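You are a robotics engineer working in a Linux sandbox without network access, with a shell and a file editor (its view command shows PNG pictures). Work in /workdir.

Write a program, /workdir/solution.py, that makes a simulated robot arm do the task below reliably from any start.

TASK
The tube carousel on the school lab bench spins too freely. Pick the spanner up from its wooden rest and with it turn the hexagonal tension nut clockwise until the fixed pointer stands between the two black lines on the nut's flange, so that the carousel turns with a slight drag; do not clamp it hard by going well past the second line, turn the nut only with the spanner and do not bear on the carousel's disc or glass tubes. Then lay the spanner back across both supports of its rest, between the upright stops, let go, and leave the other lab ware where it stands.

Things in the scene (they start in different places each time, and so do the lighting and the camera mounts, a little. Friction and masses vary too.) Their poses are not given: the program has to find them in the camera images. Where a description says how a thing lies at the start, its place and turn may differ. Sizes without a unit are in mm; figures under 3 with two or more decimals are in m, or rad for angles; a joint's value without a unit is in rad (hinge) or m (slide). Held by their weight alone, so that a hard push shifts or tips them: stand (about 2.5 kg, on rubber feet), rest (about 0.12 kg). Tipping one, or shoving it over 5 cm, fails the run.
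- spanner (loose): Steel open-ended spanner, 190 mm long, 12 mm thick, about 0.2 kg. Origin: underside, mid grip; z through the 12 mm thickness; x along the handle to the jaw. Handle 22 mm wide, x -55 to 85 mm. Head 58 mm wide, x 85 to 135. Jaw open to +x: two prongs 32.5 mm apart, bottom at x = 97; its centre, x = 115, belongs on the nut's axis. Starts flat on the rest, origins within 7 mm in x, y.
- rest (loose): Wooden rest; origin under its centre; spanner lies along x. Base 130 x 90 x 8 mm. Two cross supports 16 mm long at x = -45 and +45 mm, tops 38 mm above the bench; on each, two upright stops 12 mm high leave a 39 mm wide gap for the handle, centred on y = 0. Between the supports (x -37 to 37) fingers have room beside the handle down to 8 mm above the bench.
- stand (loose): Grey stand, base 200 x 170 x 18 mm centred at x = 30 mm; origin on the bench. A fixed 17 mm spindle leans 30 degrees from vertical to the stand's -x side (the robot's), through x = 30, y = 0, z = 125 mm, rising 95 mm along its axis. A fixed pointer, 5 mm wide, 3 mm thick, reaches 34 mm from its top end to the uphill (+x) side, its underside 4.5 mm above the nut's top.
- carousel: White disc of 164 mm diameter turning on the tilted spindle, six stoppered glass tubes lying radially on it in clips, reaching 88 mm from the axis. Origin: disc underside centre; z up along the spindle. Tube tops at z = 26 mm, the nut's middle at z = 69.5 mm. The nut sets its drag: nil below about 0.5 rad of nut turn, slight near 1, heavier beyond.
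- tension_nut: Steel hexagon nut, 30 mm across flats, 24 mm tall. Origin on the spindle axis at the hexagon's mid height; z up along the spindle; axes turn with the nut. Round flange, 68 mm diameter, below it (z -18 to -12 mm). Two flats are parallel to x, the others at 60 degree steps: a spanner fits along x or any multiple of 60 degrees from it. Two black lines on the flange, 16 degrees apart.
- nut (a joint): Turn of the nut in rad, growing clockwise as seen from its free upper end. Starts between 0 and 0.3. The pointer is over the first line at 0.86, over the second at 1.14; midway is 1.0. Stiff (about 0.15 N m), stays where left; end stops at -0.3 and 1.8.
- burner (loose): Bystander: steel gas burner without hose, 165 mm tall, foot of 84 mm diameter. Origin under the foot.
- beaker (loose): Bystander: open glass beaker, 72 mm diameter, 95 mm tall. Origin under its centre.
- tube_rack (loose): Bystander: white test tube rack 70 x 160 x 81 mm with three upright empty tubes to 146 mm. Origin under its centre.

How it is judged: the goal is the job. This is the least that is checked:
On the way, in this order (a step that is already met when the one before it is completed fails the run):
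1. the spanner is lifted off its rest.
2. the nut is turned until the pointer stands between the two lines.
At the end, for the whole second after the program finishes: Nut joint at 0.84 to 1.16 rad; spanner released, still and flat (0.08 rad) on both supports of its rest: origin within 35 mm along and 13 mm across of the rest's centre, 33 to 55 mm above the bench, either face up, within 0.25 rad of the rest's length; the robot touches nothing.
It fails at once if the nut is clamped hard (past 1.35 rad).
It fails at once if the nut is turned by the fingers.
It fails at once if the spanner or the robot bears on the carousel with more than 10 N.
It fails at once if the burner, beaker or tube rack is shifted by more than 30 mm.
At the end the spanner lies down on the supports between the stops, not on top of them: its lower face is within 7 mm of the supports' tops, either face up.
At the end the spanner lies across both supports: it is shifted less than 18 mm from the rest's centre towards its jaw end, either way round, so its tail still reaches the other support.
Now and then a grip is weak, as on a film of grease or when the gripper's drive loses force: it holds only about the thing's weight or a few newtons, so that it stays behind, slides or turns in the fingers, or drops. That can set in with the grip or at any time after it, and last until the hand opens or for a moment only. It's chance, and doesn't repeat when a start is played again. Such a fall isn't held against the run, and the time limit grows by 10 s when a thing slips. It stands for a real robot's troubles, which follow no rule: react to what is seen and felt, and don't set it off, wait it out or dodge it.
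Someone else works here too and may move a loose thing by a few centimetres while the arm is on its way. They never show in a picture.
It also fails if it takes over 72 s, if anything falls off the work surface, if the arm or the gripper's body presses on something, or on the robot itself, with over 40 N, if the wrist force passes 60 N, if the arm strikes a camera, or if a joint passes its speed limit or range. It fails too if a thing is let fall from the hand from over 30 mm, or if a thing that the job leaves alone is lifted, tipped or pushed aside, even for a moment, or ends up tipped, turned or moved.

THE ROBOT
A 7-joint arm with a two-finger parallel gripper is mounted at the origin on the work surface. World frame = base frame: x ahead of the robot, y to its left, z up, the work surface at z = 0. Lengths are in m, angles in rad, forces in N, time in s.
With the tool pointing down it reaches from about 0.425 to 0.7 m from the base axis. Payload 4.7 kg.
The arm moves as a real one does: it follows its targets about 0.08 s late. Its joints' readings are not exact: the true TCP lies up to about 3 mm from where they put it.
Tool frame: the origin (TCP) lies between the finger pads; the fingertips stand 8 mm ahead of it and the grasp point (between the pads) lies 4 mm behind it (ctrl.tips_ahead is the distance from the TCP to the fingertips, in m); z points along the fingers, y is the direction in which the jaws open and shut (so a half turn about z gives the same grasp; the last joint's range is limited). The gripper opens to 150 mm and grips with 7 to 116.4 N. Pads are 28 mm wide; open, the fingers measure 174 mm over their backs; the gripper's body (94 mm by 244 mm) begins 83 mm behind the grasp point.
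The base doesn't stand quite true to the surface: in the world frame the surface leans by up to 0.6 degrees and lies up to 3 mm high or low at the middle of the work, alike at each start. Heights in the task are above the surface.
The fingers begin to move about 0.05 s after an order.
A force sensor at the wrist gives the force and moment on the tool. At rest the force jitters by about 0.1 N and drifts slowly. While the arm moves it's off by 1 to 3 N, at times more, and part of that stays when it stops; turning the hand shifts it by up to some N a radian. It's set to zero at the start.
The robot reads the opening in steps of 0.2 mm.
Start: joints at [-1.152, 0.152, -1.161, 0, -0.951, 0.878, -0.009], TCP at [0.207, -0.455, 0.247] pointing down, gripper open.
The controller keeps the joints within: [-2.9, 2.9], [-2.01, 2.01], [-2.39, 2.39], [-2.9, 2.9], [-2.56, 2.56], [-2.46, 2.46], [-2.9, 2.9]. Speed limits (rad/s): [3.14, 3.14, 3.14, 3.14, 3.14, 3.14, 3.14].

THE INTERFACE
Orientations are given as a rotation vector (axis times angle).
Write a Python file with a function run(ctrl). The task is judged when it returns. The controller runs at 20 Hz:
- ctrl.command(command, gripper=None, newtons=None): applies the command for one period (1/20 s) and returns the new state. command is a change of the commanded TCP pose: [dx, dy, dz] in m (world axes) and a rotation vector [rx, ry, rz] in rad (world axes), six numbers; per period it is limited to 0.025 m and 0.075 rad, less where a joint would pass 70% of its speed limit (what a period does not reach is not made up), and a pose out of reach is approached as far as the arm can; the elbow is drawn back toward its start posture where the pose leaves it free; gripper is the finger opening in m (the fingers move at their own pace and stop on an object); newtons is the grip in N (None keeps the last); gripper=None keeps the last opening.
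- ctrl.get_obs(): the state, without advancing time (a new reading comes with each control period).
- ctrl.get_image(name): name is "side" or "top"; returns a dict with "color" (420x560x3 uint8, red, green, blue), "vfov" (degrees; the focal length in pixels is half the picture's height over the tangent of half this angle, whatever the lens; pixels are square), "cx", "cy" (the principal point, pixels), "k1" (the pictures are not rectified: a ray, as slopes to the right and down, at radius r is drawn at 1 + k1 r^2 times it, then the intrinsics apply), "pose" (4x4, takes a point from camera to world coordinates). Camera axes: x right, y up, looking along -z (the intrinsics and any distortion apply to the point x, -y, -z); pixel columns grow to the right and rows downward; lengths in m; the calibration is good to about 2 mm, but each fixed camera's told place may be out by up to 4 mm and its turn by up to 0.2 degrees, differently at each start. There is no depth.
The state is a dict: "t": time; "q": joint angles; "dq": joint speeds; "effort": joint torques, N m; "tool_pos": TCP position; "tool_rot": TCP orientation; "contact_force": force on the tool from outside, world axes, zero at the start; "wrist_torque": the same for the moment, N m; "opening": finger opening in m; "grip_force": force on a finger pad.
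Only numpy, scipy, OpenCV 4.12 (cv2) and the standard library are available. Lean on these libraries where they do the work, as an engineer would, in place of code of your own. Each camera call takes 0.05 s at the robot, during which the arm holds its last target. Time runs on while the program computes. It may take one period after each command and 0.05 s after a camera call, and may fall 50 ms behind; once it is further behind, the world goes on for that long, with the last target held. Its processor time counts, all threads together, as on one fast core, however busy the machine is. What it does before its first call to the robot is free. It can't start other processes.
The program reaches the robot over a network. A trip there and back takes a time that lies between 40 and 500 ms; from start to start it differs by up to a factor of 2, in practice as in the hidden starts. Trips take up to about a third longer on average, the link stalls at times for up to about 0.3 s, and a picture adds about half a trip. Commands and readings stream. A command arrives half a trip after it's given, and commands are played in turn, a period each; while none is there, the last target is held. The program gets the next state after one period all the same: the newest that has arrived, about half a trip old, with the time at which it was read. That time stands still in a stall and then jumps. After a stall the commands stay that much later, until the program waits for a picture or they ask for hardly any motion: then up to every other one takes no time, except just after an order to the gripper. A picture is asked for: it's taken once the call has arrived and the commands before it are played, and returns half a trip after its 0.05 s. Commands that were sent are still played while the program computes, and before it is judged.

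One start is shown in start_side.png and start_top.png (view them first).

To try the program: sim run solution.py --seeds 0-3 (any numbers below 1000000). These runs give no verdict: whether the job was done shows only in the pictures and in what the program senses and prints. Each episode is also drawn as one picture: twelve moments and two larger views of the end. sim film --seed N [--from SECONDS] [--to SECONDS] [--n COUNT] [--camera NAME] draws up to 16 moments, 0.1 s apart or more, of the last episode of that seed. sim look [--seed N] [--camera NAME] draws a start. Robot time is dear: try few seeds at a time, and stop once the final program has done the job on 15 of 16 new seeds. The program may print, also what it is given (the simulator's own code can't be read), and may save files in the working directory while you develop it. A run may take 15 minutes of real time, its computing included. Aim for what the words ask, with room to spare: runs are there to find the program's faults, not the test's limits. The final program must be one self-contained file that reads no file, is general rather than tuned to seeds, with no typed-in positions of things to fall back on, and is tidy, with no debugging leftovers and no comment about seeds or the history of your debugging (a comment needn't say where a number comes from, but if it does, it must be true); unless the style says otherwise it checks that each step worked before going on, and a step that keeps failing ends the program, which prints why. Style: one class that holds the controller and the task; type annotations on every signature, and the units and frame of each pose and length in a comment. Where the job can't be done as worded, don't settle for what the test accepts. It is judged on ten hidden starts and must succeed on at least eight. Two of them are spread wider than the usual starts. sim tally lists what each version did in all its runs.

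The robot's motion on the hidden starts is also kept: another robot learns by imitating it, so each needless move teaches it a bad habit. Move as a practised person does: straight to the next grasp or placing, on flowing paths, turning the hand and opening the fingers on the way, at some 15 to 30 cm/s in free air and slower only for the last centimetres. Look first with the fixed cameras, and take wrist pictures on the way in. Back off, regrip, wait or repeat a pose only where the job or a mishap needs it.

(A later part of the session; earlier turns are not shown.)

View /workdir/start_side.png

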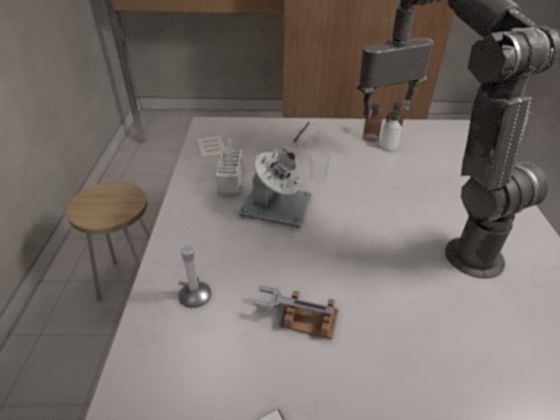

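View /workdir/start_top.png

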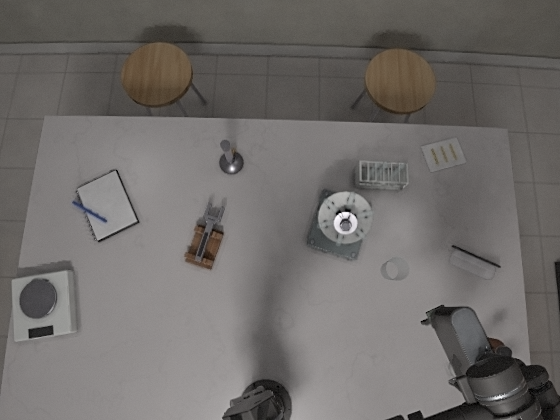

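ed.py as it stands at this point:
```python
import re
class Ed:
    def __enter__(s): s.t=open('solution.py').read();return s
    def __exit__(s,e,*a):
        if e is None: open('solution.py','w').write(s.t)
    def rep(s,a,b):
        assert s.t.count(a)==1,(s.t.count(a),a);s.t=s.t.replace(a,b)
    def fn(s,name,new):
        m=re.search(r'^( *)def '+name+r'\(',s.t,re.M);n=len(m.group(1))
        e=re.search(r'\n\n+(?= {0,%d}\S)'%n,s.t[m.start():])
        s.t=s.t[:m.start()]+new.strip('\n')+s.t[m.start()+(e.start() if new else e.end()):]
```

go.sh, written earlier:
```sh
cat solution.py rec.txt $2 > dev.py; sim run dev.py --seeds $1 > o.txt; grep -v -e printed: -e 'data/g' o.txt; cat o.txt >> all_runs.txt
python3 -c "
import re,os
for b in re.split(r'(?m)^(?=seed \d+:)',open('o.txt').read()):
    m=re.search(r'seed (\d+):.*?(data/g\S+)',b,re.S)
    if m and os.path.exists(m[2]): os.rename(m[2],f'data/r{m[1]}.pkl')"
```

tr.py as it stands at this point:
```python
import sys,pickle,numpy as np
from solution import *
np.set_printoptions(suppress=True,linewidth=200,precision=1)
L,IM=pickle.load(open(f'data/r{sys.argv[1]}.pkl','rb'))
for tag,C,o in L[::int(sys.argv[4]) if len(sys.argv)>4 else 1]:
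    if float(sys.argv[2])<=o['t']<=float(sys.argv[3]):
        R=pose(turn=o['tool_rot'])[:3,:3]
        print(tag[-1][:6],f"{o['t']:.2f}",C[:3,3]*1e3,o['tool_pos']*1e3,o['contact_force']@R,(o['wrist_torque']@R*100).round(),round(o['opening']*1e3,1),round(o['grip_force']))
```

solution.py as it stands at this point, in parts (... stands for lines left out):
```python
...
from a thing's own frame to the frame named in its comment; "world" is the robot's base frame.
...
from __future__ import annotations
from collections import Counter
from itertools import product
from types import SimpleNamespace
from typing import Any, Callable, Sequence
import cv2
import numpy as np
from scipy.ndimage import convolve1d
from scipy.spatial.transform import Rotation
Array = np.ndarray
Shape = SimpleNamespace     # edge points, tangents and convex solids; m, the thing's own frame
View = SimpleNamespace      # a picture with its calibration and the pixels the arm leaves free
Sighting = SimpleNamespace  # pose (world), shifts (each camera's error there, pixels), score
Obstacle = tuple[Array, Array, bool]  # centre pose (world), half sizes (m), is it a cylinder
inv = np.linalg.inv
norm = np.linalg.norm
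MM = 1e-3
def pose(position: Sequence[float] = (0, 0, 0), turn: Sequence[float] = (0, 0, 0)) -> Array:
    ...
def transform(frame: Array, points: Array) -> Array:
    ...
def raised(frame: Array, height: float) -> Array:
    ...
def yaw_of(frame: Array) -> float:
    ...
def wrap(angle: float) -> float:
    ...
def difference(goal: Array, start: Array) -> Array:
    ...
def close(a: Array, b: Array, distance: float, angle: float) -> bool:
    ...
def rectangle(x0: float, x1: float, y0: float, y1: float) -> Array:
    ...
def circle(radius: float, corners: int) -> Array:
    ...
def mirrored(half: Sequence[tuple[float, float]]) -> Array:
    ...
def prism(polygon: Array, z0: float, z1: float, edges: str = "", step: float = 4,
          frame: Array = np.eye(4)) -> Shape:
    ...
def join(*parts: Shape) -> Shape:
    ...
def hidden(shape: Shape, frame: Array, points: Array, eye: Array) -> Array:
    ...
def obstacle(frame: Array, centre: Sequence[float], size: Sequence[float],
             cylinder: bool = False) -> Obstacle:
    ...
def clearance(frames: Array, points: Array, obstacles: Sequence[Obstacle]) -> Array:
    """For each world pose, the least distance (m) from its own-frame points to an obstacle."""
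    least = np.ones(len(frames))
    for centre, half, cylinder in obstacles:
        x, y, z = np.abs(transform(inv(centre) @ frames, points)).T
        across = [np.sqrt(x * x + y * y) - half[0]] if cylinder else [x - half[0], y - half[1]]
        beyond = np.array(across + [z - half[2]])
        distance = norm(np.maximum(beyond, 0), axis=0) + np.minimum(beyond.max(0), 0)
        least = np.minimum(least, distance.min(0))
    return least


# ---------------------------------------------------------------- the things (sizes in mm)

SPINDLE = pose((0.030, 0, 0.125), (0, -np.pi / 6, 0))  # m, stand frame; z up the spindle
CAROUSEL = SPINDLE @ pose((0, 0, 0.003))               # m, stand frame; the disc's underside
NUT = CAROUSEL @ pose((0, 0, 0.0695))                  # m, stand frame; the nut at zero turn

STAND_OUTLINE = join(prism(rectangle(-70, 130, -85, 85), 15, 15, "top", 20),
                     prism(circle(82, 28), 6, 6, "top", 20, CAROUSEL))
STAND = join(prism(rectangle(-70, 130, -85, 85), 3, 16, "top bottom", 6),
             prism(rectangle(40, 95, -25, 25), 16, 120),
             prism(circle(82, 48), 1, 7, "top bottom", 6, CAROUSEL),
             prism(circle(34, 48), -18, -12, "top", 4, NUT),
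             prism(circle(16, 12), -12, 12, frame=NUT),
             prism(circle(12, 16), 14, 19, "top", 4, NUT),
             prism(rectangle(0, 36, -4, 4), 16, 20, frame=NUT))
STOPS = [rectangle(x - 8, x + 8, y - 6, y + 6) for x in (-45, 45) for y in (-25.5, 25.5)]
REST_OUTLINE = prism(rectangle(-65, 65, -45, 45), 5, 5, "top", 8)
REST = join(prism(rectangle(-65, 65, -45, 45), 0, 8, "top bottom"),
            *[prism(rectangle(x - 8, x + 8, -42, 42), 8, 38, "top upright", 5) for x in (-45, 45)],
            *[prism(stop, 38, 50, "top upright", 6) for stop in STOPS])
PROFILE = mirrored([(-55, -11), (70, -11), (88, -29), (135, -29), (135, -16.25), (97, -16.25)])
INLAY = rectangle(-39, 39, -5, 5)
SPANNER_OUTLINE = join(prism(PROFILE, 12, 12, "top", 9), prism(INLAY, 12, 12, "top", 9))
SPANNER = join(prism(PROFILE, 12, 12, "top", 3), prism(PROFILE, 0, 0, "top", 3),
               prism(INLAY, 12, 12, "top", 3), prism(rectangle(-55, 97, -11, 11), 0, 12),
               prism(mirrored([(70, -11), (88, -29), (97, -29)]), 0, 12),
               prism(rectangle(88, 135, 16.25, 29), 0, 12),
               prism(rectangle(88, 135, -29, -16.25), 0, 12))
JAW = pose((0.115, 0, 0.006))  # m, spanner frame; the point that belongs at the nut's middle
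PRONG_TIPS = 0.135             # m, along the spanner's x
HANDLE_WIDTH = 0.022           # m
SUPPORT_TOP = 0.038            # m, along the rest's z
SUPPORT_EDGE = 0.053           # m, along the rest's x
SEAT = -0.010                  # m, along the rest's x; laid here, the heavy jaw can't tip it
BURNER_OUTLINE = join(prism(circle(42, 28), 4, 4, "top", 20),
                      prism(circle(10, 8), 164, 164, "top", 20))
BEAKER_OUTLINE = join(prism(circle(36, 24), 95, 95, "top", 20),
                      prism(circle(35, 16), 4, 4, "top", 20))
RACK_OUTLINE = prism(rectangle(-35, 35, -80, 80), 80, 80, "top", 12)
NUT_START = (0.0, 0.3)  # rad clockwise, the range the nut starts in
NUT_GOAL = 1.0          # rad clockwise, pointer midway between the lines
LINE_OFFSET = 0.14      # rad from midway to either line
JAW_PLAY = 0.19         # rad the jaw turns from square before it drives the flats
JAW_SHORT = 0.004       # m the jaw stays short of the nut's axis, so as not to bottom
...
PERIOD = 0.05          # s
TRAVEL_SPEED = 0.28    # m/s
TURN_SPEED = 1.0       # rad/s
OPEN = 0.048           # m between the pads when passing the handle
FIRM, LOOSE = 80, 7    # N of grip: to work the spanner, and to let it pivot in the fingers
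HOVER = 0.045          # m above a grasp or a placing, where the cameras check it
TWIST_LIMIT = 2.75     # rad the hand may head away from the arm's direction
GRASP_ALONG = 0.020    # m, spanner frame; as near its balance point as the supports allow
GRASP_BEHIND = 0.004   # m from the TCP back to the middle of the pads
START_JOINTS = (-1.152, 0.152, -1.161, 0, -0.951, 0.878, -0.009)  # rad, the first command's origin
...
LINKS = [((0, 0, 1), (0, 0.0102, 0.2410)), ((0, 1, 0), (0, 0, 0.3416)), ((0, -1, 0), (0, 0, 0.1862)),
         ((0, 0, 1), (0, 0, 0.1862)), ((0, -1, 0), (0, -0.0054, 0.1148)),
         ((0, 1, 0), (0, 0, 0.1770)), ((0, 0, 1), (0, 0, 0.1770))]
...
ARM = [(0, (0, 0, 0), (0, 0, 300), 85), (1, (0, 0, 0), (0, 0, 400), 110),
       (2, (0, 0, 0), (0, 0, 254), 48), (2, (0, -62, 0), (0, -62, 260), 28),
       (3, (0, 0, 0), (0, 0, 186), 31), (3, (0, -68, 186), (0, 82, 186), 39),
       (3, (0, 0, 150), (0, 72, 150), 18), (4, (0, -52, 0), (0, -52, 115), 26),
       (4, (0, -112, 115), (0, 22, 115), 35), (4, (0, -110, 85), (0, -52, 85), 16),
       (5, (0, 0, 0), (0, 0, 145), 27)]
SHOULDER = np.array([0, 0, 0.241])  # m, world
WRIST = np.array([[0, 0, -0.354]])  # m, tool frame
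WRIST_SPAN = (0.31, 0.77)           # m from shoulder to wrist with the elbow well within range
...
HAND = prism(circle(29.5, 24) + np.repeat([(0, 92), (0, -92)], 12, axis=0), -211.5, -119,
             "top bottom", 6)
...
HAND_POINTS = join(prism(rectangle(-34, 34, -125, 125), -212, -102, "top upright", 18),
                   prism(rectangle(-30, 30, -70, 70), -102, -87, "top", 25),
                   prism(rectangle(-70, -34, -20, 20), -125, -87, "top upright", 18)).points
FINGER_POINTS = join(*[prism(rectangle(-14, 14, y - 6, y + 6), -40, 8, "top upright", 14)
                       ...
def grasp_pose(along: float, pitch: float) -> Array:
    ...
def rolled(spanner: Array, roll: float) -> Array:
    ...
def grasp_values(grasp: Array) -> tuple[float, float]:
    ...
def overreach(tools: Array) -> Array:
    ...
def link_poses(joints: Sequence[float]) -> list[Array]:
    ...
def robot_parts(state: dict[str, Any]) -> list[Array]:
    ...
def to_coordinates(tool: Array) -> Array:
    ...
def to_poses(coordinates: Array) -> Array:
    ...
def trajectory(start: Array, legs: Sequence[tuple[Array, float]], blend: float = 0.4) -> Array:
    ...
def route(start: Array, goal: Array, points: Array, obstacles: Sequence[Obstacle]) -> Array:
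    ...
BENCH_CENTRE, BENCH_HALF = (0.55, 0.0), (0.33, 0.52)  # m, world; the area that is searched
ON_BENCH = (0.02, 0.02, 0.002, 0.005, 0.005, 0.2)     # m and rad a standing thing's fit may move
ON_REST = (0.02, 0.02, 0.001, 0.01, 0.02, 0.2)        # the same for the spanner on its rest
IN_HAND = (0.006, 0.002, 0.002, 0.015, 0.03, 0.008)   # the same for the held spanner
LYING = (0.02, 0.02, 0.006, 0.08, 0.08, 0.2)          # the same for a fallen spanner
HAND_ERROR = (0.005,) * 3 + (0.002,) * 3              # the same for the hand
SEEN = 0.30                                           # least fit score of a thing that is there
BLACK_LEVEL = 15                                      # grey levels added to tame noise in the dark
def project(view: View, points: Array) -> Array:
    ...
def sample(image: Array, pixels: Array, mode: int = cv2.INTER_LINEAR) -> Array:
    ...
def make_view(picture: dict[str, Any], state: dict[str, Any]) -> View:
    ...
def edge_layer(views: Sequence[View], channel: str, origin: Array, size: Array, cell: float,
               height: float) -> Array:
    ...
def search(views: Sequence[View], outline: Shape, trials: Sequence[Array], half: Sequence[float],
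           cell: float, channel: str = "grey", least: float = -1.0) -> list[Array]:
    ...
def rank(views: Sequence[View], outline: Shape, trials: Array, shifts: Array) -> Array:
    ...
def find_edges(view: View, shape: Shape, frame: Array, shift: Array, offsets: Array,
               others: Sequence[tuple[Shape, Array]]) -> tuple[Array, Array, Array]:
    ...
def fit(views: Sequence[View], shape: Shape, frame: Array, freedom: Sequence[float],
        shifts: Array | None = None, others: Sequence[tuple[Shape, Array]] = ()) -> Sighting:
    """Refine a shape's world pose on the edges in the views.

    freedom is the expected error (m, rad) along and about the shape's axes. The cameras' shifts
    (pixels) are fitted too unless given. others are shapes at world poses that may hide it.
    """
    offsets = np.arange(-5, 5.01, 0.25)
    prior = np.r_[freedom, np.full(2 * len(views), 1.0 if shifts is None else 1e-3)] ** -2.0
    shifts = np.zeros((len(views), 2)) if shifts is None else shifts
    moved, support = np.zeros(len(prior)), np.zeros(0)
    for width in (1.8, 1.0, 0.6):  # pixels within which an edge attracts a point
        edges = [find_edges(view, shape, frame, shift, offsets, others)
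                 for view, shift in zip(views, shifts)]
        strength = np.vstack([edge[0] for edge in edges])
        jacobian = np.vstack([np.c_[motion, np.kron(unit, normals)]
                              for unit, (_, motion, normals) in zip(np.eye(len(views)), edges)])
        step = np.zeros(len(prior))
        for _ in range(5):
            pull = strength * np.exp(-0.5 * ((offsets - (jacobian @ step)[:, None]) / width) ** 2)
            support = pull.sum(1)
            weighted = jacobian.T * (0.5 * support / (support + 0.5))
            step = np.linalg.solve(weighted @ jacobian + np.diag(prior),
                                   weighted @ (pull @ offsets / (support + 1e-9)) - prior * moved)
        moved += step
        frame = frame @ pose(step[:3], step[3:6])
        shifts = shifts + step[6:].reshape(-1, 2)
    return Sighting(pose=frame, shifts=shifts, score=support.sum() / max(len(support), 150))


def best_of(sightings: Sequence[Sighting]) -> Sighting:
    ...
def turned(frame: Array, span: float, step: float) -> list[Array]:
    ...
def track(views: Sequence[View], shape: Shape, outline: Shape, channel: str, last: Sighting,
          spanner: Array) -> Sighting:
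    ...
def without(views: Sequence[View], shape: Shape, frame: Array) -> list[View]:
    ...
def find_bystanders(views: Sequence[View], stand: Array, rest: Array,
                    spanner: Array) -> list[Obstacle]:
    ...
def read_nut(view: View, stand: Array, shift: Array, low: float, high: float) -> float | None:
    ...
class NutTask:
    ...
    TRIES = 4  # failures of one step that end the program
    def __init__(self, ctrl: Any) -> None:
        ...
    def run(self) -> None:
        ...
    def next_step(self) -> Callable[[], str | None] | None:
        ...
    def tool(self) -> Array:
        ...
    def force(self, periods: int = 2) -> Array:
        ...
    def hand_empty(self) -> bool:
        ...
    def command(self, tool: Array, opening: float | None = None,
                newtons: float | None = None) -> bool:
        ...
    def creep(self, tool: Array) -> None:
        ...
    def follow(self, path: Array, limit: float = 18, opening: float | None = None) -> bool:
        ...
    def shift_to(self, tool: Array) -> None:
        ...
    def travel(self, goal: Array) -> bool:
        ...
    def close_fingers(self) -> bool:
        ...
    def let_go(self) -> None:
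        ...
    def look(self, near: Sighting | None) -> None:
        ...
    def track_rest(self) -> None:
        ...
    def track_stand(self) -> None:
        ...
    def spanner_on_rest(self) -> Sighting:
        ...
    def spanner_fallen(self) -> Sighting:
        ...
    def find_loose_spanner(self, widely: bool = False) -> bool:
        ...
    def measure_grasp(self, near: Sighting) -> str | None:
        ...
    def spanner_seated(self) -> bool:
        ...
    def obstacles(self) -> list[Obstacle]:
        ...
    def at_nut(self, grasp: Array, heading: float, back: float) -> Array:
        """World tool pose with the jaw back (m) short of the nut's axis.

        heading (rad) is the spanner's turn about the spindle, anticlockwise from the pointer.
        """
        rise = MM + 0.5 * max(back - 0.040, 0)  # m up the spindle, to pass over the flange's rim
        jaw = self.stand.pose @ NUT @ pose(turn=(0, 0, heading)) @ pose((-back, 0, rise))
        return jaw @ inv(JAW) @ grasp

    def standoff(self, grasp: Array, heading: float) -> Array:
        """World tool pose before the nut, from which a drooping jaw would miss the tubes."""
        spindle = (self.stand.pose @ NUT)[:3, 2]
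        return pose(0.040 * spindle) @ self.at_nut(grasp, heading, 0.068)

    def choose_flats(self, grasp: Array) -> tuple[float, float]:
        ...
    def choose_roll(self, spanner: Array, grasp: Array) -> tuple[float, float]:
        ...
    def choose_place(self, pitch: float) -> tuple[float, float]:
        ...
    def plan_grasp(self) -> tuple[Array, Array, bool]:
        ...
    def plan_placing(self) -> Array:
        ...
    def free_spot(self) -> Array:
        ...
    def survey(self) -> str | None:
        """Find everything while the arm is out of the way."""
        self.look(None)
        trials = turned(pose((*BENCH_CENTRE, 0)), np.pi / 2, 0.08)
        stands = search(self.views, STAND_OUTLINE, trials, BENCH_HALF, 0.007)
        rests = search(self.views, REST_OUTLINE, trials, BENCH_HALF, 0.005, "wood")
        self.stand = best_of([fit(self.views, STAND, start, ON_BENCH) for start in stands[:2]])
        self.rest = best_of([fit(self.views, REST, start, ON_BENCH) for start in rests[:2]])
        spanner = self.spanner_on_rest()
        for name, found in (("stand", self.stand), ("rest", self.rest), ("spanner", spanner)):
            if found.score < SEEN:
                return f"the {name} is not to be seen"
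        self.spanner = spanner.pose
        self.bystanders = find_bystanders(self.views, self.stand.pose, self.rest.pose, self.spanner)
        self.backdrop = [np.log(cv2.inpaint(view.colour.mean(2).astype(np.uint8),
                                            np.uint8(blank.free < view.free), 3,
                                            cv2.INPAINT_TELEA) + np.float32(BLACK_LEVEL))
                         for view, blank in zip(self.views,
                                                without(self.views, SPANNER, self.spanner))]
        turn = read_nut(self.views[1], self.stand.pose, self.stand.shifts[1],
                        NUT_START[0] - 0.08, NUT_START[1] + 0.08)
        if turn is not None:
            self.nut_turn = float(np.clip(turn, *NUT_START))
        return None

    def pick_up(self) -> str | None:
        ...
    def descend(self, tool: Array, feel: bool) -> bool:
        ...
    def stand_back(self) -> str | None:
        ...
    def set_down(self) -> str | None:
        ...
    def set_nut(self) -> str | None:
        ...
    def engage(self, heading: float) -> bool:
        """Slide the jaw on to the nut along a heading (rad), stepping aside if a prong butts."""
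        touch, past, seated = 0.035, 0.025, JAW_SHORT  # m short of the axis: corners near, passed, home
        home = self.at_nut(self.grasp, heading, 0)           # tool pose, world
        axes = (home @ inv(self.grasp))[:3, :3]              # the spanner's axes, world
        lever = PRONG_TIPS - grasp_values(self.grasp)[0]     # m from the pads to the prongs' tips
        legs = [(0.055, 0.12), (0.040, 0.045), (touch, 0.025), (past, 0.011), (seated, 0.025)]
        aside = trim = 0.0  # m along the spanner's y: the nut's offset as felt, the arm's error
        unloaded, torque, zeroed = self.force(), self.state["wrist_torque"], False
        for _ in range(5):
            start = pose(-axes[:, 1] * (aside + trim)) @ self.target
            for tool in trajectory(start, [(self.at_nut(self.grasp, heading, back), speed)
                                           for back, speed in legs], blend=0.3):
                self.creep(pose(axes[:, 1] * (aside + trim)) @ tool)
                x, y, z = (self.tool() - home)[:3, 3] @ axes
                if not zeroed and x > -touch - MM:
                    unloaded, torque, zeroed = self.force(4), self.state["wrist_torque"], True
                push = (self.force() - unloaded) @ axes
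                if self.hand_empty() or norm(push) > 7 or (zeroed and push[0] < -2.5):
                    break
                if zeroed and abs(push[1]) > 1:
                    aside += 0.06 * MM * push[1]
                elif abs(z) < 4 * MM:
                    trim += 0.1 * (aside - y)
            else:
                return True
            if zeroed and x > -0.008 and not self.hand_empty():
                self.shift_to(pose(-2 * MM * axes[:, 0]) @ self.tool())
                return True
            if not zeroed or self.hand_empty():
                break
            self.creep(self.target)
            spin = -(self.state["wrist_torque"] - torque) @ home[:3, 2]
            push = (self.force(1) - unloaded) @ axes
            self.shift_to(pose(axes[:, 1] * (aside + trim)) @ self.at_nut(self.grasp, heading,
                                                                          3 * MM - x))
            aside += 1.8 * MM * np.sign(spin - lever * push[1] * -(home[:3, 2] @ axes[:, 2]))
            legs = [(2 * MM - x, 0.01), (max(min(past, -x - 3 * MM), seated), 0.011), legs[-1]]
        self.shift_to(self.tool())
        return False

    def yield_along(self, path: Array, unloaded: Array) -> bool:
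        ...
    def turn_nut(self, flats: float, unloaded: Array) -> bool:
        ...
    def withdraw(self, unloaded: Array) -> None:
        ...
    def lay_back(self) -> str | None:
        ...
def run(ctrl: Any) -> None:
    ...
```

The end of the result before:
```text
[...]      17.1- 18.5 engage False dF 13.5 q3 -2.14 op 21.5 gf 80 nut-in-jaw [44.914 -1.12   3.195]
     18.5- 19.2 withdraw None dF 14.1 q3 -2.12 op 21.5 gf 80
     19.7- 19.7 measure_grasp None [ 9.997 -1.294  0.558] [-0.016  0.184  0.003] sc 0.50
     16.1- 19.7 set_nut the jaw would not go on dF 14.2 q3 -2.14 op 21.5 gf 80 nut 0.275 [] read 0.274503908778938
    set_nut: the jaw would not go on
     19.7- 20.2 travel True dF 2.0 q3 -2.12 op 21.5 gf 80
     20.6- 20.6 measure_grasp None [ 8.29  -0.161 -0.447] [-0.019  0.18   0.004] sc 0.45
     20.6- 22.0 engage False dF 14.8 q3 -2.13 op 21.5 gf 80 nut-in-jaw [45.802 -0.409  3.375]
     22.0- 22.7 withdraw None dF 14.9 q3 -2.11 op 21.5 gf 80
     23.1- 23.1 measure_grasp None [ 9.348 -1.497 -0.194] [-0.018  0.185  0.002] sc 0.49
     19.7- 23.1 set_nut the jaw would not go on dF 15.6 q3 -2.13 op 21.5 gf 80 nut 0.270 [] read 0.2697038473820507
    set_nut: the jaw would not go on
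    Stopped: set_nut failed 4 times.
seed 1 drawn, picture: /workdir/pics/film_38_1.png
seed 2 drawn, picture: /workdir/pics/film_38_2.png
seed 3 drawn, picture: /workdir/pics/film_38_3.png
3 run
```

```bash
cd /workdir; sed -i 's/{np.array(a)}/{a[:1]}/' rec.txt; sed -i 's/L.append((tag\[:\],k.target,o))/L.append((tag[:],pose(-k.bias)@k.target,o))/' rec.txt
cat > tj.py <<'E'
import sys,pickle,numpy as np
from solution import *
np.set_printoptions(suppress=True,linewidth=200,precision=1)
L,IM=pickle.load(open(f'data/r{sys.argv[1]}.pkl','rb'))
t0,t1=float(sys.argv[2]),float(sys.argv[3])
i=max(i for i,m in enumerate(IM) if m[3]['t']<=t0+.05);k=IM[min(i+1,len(IM)-1)][4];o=IM[i][3]
rows=[l for l in L if o['t']<l[2]['t']<=t1];b=rows[0][1][:3,3]-o['tool_pos']
if len(sys.argv)>5: b=np.zeros(3)
N=inv(k['stand'].pose@NUT);G=inv(k['grasp'])@JAW
for tag,C,o in rows[::int(sys.argv[4])]:
    if o['t']<t0: continue
    A=pose(o['tool_pos']+b,o['tool_rot']);R=(A@G)[:3,:3]
    f=lambda T:np.r_[-inv(N@T@G)[:3,3]*1e3,(N@T@G)[2,0]*1e3,yaw_of(N@T@G)*100]
    print(tag[-1][:6],f"{o['t']:.2f}",f(C),f(A),o['contact_force']@R,(o['wrist_torque']@R*100).round())
E
python3 tj.py 3 9.8 11.5 1;python3 tj.py 1 9.3 10.9 2
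```

```text
engage 9.88 [-64.5  -2.   64.7  21.8 -27.5] [-64.4  -2.3  64.4  21.6 -27.7] [ 0.8 -0.6  0.6] [-31.  77.   6.]
engage 9.95 [-64.5  -2.   64.4  21.8 -27.5] [-64.4  -2.1  64.2  21.6 -27.6] [ 0.6 -0.4  0.6] [-28.  78.   7.]
engage 9.97 [-64.3  -2.   63.4  21.4 -27.5] [-64.4  -2.   64.2  21.6 -27.6] [ 0.4 -0.4  0.5] [-29.  77.   6.]
engage 10.05 [-63.9  -1.9  61.   20.4 -27.5] [-64.3  -1.8  64.   21.7 -27.6] [ 0.2 -0.2  0.8] [-30.  79.   6.]
engage 10.10 [-63.3  -1.8  57.1  18.9 -27.5] [-64.1  -1.6  63.3  21.7 -27.6] [ 0.3 -0.   1.1] [-31.  81.   5.]
engage 10.14 [-62.5  -1.6  51.8  16.9 -27.5] [-63.7  -1.5  62.   21.5 -27.5] [-0.3 -0.3  1.9] [-31.  82.   4.]
engage 10.19 [-61.6  -1.4  45.7  14.5 -27.5] [-63.1  -1.4  59.1  20.7 -27.5] [ 0.1 -0.1  1.6] [-29.  80.   6.]
engage 10.25 [-60.5  -1.2  39.4  12.  -27.5] [-62.2  -1.2  53.8  18.8 -27.5] [ 0.9 -0.8  1.1] [-32.  77.   5.]
engage 10.29 [-59.5  -1.   33.1   9.6 -27.5] [-61.6  -1.1  49.1  16.8 -27.5] [ 1.8 -1.3  0.9] [-28.  71.   6.]
engage 10.34 [-58.4  -0.7  26.8   7.2 -27.5] [-61.2  -1.   43.5  13.7 -27.4] [-0.5 -1.7  1.2] [-39.  84.   7.]
engage 10.40 [-57.2  -0.5  20.8   4.8 -27.5] [-60.1  -0.3  36.3  11.  -27.4] [-0.1  0.7  0. ] [-25.  74.   4.]
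engage 10.44 [-55.9  -0.3  15.5   2.8 -27.5] [-59.3  -0.   31.    8.8 -27.4] [-0.9 -1.8  0.4] [-31.  74.   5.]
engage 10.50 [-54.4  -0.1  11.3   1.3 -27.5] [-58.1   0.4  23.7   5.6 -27.4] [-0.2 -0.7  1.7] [-29.  74.   5.]
engage 10.54 [-52.7  -0.    8.4   0.5 -27.5] [-57.3   0.7  18.8   3.4 -27.4] [ 0.8 -0.1  0.8] [-30.  74.   5.]
engage 10.58 [-50.8  -0.    6.6   0.1 -27.5] [-56.5   1.1  14.4   1.4 -27.3] [ 0.4 -0.3 -0.9] [-28.  74.   5.]
engage 10.65 [-48.8  -0.    5.4   0.  -27.5] [-55.1   1.7   8.6  -1.2 -27.2] [-0.4 -0.5 -0.5] [-23.  66.   5.]
engage 10.69 [-46.8  -0.    4.4   0.  -27.5] [-54.8   1.4   5.6  -3.7 -27.2] [ 0.9 -0.2  0.1] [-27.  65.   5.]
engage 10.75 [-44.8  -0.    3.4   0.  -27.5] [-55.1   0.6   2.   -8.2 -27.2] [ 0.4  0.3 -0.8] [-28.  68.   5.]
engage 10.80 [-42.9  -0.    2.5   0.  -27.5] [-55.2  -0.1  -0.1 -11.6 -27.3] [-2.1 -0.7  0.3] [-34.  96.   5.]
engage 10.85 [-41.1   0.    1.8   0.  -27.5] [-52.7  -0.1  -0.8 -10.3 -27.3] [-0.6  0.2 -0.8] [-31.  83.   6.]
engage 10.90 [-39.5   0.1   1.3   0.  -27.5] [-48.7   0.1  -0.5  -6.4 -27.4] [ 0.3 -0.9  0.5] [-27.  68.   6.]
engage 10.93 [-38.1   0.2   1.1   0.  -27.5] [-46.3   0.3  -0.4  -4.5 -27.4] [ 2.  -0.2  0.5] [-26. 108.   6.]
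engage 11.00 [-36.8   0.3   1.    0.  -27.5] [-45.7   0.8  -1.7  -8.7 -26.9] [-5.5 -1.   2.7] [-37. 186.   7.]
engage 11.03 [-35.8   0.3   1.    0.  -27.5] [-45.5   0.8  -2.2 -10.6 -27. ] [-7.7 -1.4  4.4] [-44. 220.   5.]
engage 11.08 [-34.9   0.4   1.    0.  -27.5] [-45.4   1.2  -2.7 -13.4 -27.3] [-8.8 -2.1  4.5] [-81. 239. -16.]
engage 11.08 [-36.7   0.4   0.6  -1.8 -27.4] [-45.4   1.2  -2.7 -13.4 -27.3] [-8.8 -2.1  4.5] [-81. 239. -16.]
engage 11.20 [-41.4   0.3  -0.3  -6.2 -27.2] [-45.2   1.4  -3.7 -18.7 -27.3] [-11.1  -2.    6.7] [-76. 282. -14.]
engage 11.23 [-45.    0.3  -1.1  -9.8 -27.1] [-45.    1.4  -3.8 -19.5 -27.3] [-11.4  -2.5   7.2] [-77. 285. -11.]
withdr 11.29 [-45.9   0.3  -1.2 -10.6 -27. ] [-44.7   1.4  -3.7 -19.1 -27.2] [-10.7  -2.2   6.8] [-73. 266. -12.]
withdr 11.33 [-46.    0.3  -1.  -10.6 -27. ] [-44.8   1.4  -3.8 -19.3 -27.2] [-11.2  -2.2   6.9] [-74. 281. -12.]
withdr 11.40 [-47.2   0.2   0.6 -10.4 -27. ] [-44.7   1.6  -2.8 -17.3 -27.2] [-11.8  -3.1   4.7] [-96. 308. -20.]
withdr 11.45 [-49.    0.1   3.6  -9.9 -27. ] [-44.5   1.9  -2.1 -14.6 -27.2] [-8.3 -3.3  3.4] [-103.  253.  -23.]
withdr 11.48 [-51.5  -0.1   8.4  -9.  -27. ] [-45.2   1.7  -2.1 -15.3 -27.2] [-9.8 -3.8  2.5] [-104.  273.  -21.]
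engage 9.43 [-72.5  -0.2  53.  -29.5 -28.3] [-72.1  -0.1  52.6 -29.4 -28.4] [0.5 0.6 0.6] [-33. 106.  -1.]
engage 9.53 [-72.1  -0.2  52.  -28.8 -28.3] [-71.8   0.4  52.5 -29.3 -28.3] [0.4 0.4 0.8] [-33. 107.  -2.]
engage 9.63 [-70.   -0.2  46.9 -25.5 -28.3] [-71.4   0.9  51.9 -29.2 -28.3] [0.6 0.3 0.9] [-34. 106.  -3.]
engage 9.72 [-66.2  -0.2  37.7 -19.3 -28.3] [-69.8   1.6  50.2 -28.1 -28.1] [-0.4  0.1  1.7] [-28. 119.  -1.]
engage 9.82 [-62.1  -0.2  27.5 -12.6 -28.3] [-62.8  -0.2  46.  -17.7 -27.8] [2.9 0.  2.7] [-38.  97.  -1.]
engage 9.93 [-58.2  -0.1  17.6  -6.1 -28.3] [-59.3  -0.3  35.3 -11.5 -27.9] [0.2 0.3 0.6] [-34. 110.  -2.]
engage 10.03 [-54.3  -0.   10.1  -1.6 -28.3] [-57.6   1.2  23.   -8.  -28.1] [0.7 0.2 0.2] [-30. 115.  -1.]
engage 10.12 [-50.4  -0.    6.3  -0.1 -28.3] [-54.4   1.5  13.3  -3.2 -28.2] [1.3 0.  0.4] [-33. 115.  -2.]
engage 10.23 [-46.3  -0.    4.2  -0.  -28.3] [-51.    2.6   6.2  -1.1 -28.2] [ 2.1 -0.   1.8] [-35. 103.  -1.]
engage 10.33 [-42.4   0.    2.3  -0.  -28.3] [-50.8   5.    0.1  -5.3 -28.5] [-0.  -0.2 -0.2] [-28. 124.  -2.]
engage 10.43 [-39.1  -0.7   1.3  -0.  -28.3] [-48.4   5.9  -2.6  -7.7 -28.7] [-6.9  2.5  3.6] [-18. 264. -17.]
engage 10.53 [-36.6  -1.7   1.   -0.  -28.3] [-45.9   1.2  -2.9  -6.4 -29.4] [-9.1 -2.9  1.3] [-92. 340. -36.]
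engage 10.61 [-43.    0.7  -0.5  -4.  -28.8] [-44.3   0.8  -3.6  -7.1 -29.3] [-10.5  -0.    3.2] [-43. 335. -10.]
withdr 10.72 [-48.7   2.7  -1.9  -7.6 -29.1] [-43.3   0.9  -3.6  -7.  -29. ] [-11.3   0.5   4.7] [-35. 338.  -3.]
withdr 10.83 [-49.9   2.7  -0.3  -7.4 -29.1] [-46.2   0.2  -3.8  -7.4 -29.4] [-4.5  0.3  1.1] [-41. 201.  -3.]
```

```bash
cd /workdir; python3 - <<'E'
from ed import Ed
with Ed() as e:
    e.rep("pose((0, 0, 0.003))               #","pose((0, 0, 0.006))               #")
    e.rep("circle(82, 28), 6, 6,","circle(82, 28), 4, 4,")
    e.rep("circle(82, 48), 1, 7,","circle(82, 48), 0, 5,")
    e.rep("circle(34, 48), -18, -12,","circle(34, 48), -18, -14,")
    e.rep("circle(12, 16), 14, 19,","circle(12, 16), 13, 17,")
    e.rep("rise = MM + 0.5 * max(back - 0.040, 0)  #","rise = 0.002 + 0.18 * max(back - 0.025, 0)  #")
    e.rep("pose(0.040 * spindle)","pose(0.042 * spindle)")
    e.rep("legs = [(0.055, 0.12), (0.040, 0.045), (touch, 0.025),","legs = [(0.064, 0.12), (0.040, 0.045), (touch, 0.025),")
    e.rep("for back, speed in legs], blend=0.3):","for back, speed in legs]):")
    e.rep('''                elif abs(z) < 4 * MM:
                    trim += 0.1 * (aside - y)''','''                elif x > -0.040:
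                    trim += 0.06 * (aside - y)''')
    e.rep("x, y, z = (self.tool() - home)","x, y, _ = (self.tool() - home)")
    e.rep("for width in (1.8, 1.0, 0.6):","for width in (1.8, 1.2, 0.8, 0.6):")
    e.rep("        for _ in range(5):\n            pull","        for _ in range(7):\n            pull")
    e.rep("for start in stands[:2]","for start in stands[:3]")
E
sed -i 's/^rows=.*/rows=[l for l in L if o["t"]<l[2]["t"]<=t1];b=k["bias"]/; s/f(C),f(A)/f(pose(b)@C),f(A)/' tj.py; sed -i "s/'target','nut_set'/'target','nut_set','bias'/" rec.txt
bash go.sh 2-5
```

```text
seed 2: ran (24.52 s, 1.15 s of it while the program computed)
  peaks (forces smoothed over 0.04 s; joint_speed as a share of its limit): {'wrist_N': 18.34, 'joint_speed': 0.35}
      0.0-  0.4 survey None  nut 0.112 ()
      0.4-  4.3 travel True dF 5.1 q3 -1.59 op 48.1 gf 0
      4.6-  4.6 find_loose_spanner True [-3.673  0.811 38.719] [-0.001  0.002 -0.018] sc 0.42
      4.6-  5.8 descend True dF 2.2 q3 -1.26 op 48.1 gf 0
      5.8-  6.2 close_fingers True dF 1.0 q3 -1.26 op 21.5 gf 80
      7.3-  7.3 measure_grasp None [19.177 -1.555  1.343] [-0.    -0.001  0.001] sc 0.40
      0.4-  7.3 pick_up None dF 7.1 q3 -1.59 op 21.5 gf 80
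      7.3-  9.0 travel True dF 6.9 q3 -2.09 op 21.5 gf 80
      9.4-  9.4 measure_grasp None [18.621  1.427 -1.227] [-0.01  -0.018  0.001] sc 0.39
      9.4- 13.1 engage True dF 2.9 q3 -2.13 op 21.5 gf 80 nut-in-jaw [ 4.358 -0.03  -2.431]
     13.1- 16.0 turn_nut True dF 6.9 q3 -1.99 op 21.5 gf 80 nut 1.000 (0.0,) nut-in-jaw [ 5.205  2.15  -2.534]
     16.0- 17.5 withdraw None dF 6.2 q3 -1.81 op 21.5 gf 80
     17.9- 17.9 measure_grasp None [20.12   0.274  2.01 ] [-0.002 -0.019  0.004] sc 0.50
      7.3- 17.9 set_nut None dF 7.0 q3 -2.13 op 21.5 gf 80 nut 0.958 () read 0.957982546542495
     17.9- 19.7 travel True dF 3.3 q3 -1.78 op 21.5 gf 80
     20.3- 20.3 measure_grasp None [19.674  1.101  2.   ] [-0.005 -0.007  0.006] sc 0.38
     20.3- 21.6 descend True dF 17.7 q3 -1.29 op 21.5 gf 80
     23.0- 23.0 find_loose_spanner True [-9.48  -0.337 38.693] [-0.    -0.001  0.01 ] sc 0.42
     21.6- 23.0 let_go None dF 18.7 q3 -1.29 op 48.1 gf 0
     17.9- 23.0 lay_back None dF 17.2 q3 -1.78 op 48.1 gf 0
    Done: the nut stands at 0.96 rad and the spanner is on its rest.
seed 3: ran (34.98 s, 1.99 s of it while the program computed)
  peaks (forces smoothed over 0.04 s; joint_speed as a share of its limit): {'wrist_N': 20.41, 'joint_speed': 0.3}
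      0.0-  0.4 survey None  nut 0.296 ()
      0.4-  4.2 travel True dF 5.8 q3 -1.72 op 48.1 gf 0
      4.7-  4.7 find_loose_spanner True [ 2.714 -3.886 40.629] [ 0.003 -0.002  0.005] sc 0.47
      4.7-  5.9 descend True dF 2.4 q3 -1.58 op 48.1 gf 0
      5.9-  6.3 close_fingers True dF 1.8 q3 -1.58 op 21.5 gf 80
      7.5-  7.5 measure_grasp None [12.406 -0.373  2.04 ] [-0.002  0.066  0.002] sc 0.41
      0.4-  7.5 pick_up None dF 5.8 q3 -1.72 op 21.5 gf 80
      7.5- 10.9 travel True dF 5.4 q3 -2.18 op 21.5 gf 80
     11.4- 11.4 measure_grasp None [ 8.443  0.098 -1.195] [-0.005  0.104  0.002] sc 0.44
     11.4- 17.6 engage False dF 11.7 q3 -2.23 op 21.5 gf 80 nut-in-jaw [25.212 -1.558 -3.859]
     17.6- 18.6 withdraw None dF 6.5 q3 -2.19 op 21.5 gf 80
     19.1- 19.1 measure_grasp None [ 9.282 -1.449  0.034] [-0.006  0.116  0.002] sc 0.49
      7.5- 19.1 set_nut the jaw would not go on dF 12.0 q3 -2.23 op 21.5 gf 80 nut 0.298 () read 0.2982234468071292
    set_nut: the jaw would not go on
     19.1- 19.6 travel True dF 1.6 q3 -2.19 op 21.5 gf 80
     20.0- 20.0 measure_grasp None [ 8.376 -1.191 -0.909] [-0.009  0.119  0.002] sc 0.44
     20.0- 23.4 engage True dF 3.4 q3 -2.20 op 21.5 gf 80 nut-in-jaw [ 4.481  0.005 -2.423]
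     23.4- 26.1 turn_nut True dF 10.3 q3 -2.08 op 21.5 gf 80 nut 1.000 (0.0,) nut-in-jaw [ 4.707  0.361 -2.656]
     26.1- 27.5 withdraw None dF 8.9 q3 -2.05 op 21.5 gf 80
     28.0- 28.0 measure_grasp None [12.501 -3.363 -0.993] [-0.007  0.12  -0.003] sc 0.41
     19.1- 28.0 set_nut None dF 9.8 q3 -2.20 op 21.5 gf 80 nut 0.974 () read 0.9740130391563405
     28.0- 29.8 travel True dF 3.8 q3 -2.02 op 21.5 gf 80
     30.3- 30.3 measure_grasp None [10.827  1.065  2.716] [-0.003  0.07  -0.001] sc 0.39
     30.3- 31.9 descend True dF 16.6 q3 -1.67 op 21.5 gf 80
     33.4- 33.4 track_rest None MOVED [-0.133 -2.173  1.912  0.985 -0.356  4.84 ] 0.45 0.61
     33.4- 33.4 find_loose_spanner True [-11.422   4.072  41.23 ] [-0.     0.011 -0.014] sc 0.43
     31.9- 33.4 let_go None dF 20.0 q3 -1.67 op 48.1 gf 0
     28.0- 33.4 lay_back None dF 19.8 q3 -2.02 op 48.1 gf 0
    Done: the nut stands at 0.97 rad and the spanner is on its rest.
seed 4: ran (24.67 s, 0.99 s of it while the program computed)
  peaks (forces smoothed over 0.04 s; joint_speed as a share of its limit): {'wrist_N': 17.45, 'joint_speed': 0.34}
      0.0-  0.3 survey None  nut 0.174 ()
      0.3-  4.5 travel True dF 5.5 q3 -1.62 op 48.1 gf 0
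      5.0-  5.0 find_loose_spanner True [ 3.594 -0.523 40.556] [ 0.006  0.003 -0.002] sc 0.44
      5.0-  6.2 descend True dF 2.1 q3 -1.10 op 48.1 gf 0
      6.2-  6.5 close_fingers True dF 1.1 q3 -1.10 op 21.5 gf 80
      7.7-  7.7 measure_grasp None [10.102 -2.124  3.733] [-0.003 -0.01   0.007] sc 0.41
      0.3-  7.7 pick_up None dF 5.5 q3 -1.62 op 21.5 gf 80
      7.7-  9.6 travel True dF 4.8 q3 -2.14 op 21.5 gf 80
      9.9-  9.9 measure_grasp None [9.596 0.353 2.744] [-0.011 -0.006  0.01 ] sc 0.41
      9.9- 13.3 engage True dF 5.2 q3 -2.17 op 21.5 gf 80 nut-in-jaw [ 4.556  0.04  -2.429]
     13.3- 16.3 turn_nut True dF 6.3 q3 -2.04 op 21.5 gf 80 nut 1.000 (0.0,) nut-in-jaw [ 5.703 -0.192 -2.673]
     16.3- 17.7 withdraw None dF 3.9 q3 -1.85 op 21.5 gf 80
     18.1- 18.1 measure_grasp None [10.13  -0.224  1.932] [-0.006  0.     0.008] sc 0.46
      7.7- 18.1 set_nut None dF 6.7 q3 -2.17 op 21.5 gf 80 nut 0.930 () read 0.9301367776892131
     18.1- 20.1 travel True dF 3.1 q3 -1.82 op 21.5 gf 80
     20.5- 20.5 measure_grasp None [10.866  0.259  0.732] [-0.01  -0.007  0.012] sc 0.41
     20.5- 21.8 descend True dF 16.7 q3 -1.15 op 21.5 gf 80
     23.1- 23.1 find_loose_spanner True [-9.839  1.316 41.791] [0.001 0.009 0.002] sc 0.42
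     21.8- 23.1 let_go None dF 18.4 q3 -1.15 op 48.1 gf 0
     18.1- 23.1 lay_back None dF 17.3 q3 -1.82 op 48.1 gf 0
    Done: the nut stands at 0.93 rad and the spanner is on its rest.
seed 5: ran (24.42 s, 1.48 s of it while the program computed)
  peaks (forces smoothed over 0.04 s; joint_speed as a share of its limit): {'wrist_N': 19.34, 'joint_speed': 0.41}
      0.0-  0.5 survey None  nut 0.237 ()
      0.5-  3.9 travel True dF 3.9 q3 -1.58 op 48.1 gf 0
      4.4-  4.4 find_loose_spanner True [-13.987   4.06   38.434] [ 0.001  0.008 -0.016] sc 0.42
      4.4-  5.5 descend True dF 2.3 q3 -1.51 op 48.1 gf 0
      5.5-  5.9 close_fingers True dF 1.5 q3 -1.51 op 21.5 gf 80
      7.0-  7.0 measure_grasp None [13.049 -0.316  1.935] [-0.     0.005 -0.   ] sc 0.36
      0.5-  7.0 pick_up None dF 7.7 q3 -1.58 op 21.5 gf 80
      7.0-  9.3 travel True dF 3.6 q3 -1.98 op 21.5 gf 80
      9.8-  9.8 measure_grasp None [14.049  0.245  0.342] [-0.004  0.036  0.001] sc 0.42
      9.8- 13.2 engage True dF 2.9 q3 -1.99 op 21.5 gf 80 nut-in-jaw [ 4.753  0.909 -2.383]
     13.2- 16.0 turn_nut True dF 7.8 q3 -1.90 op 21.5 gf 80 nut 1.000 (1.0471975511965976,) nut-in-jaw [-1.276  2.777 -3.909]
     16.0- 17.4 withdraw None dF 4.6 q3 -2.03 op 21.5 gf 80
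     17.8- 17.8 measure_grasp None [14.152 -0.845  0.374] [-0.009  0.003 -0.005] sc 0.45
      7.0- 17.8 set_nut None dF 7.8 q3 -2.03 op 21.5 gf 80 nut 0.964 () read 0.9640899722332316
     17.8- 19.4 travel True dF 5.6 q3 -2.04 op 21.5 gf 80
     19.8- 19.8 measure_grasp None [14.096 -0.874  0.247] [-0.01  -0.004 -0.006] sc 0.36
     19.8- 21.5 descend True dF 18.4 q3 -1.54 op 21.5 gf 80
     22.9- 22.9 find_loose_spanner True [-12.322  -1.35   38.426] [ 0.     0.002 -0.002] sc 0.43
     21.5- 22.9 let_go None dF 19.9 q3 -1.54 op 48.1 gf 0
     17.8- 22.9 lay_back None dF 19.3 q3 -2.04 op 48.1 gf 0
    Done: the nut stands at 0.96 rad and the spanner is on its rest.
seed 2 drawn, picture: /workdir/pics/film_42_2.png
seed 3 drawn, picture: /workdir/pics/film_42_3.png
seed 4 drawn, picture: /workdir/pics/film_42_4.png
seed 5 drawn, picture: /workdir/pics/film_42_5.png
4 run
```

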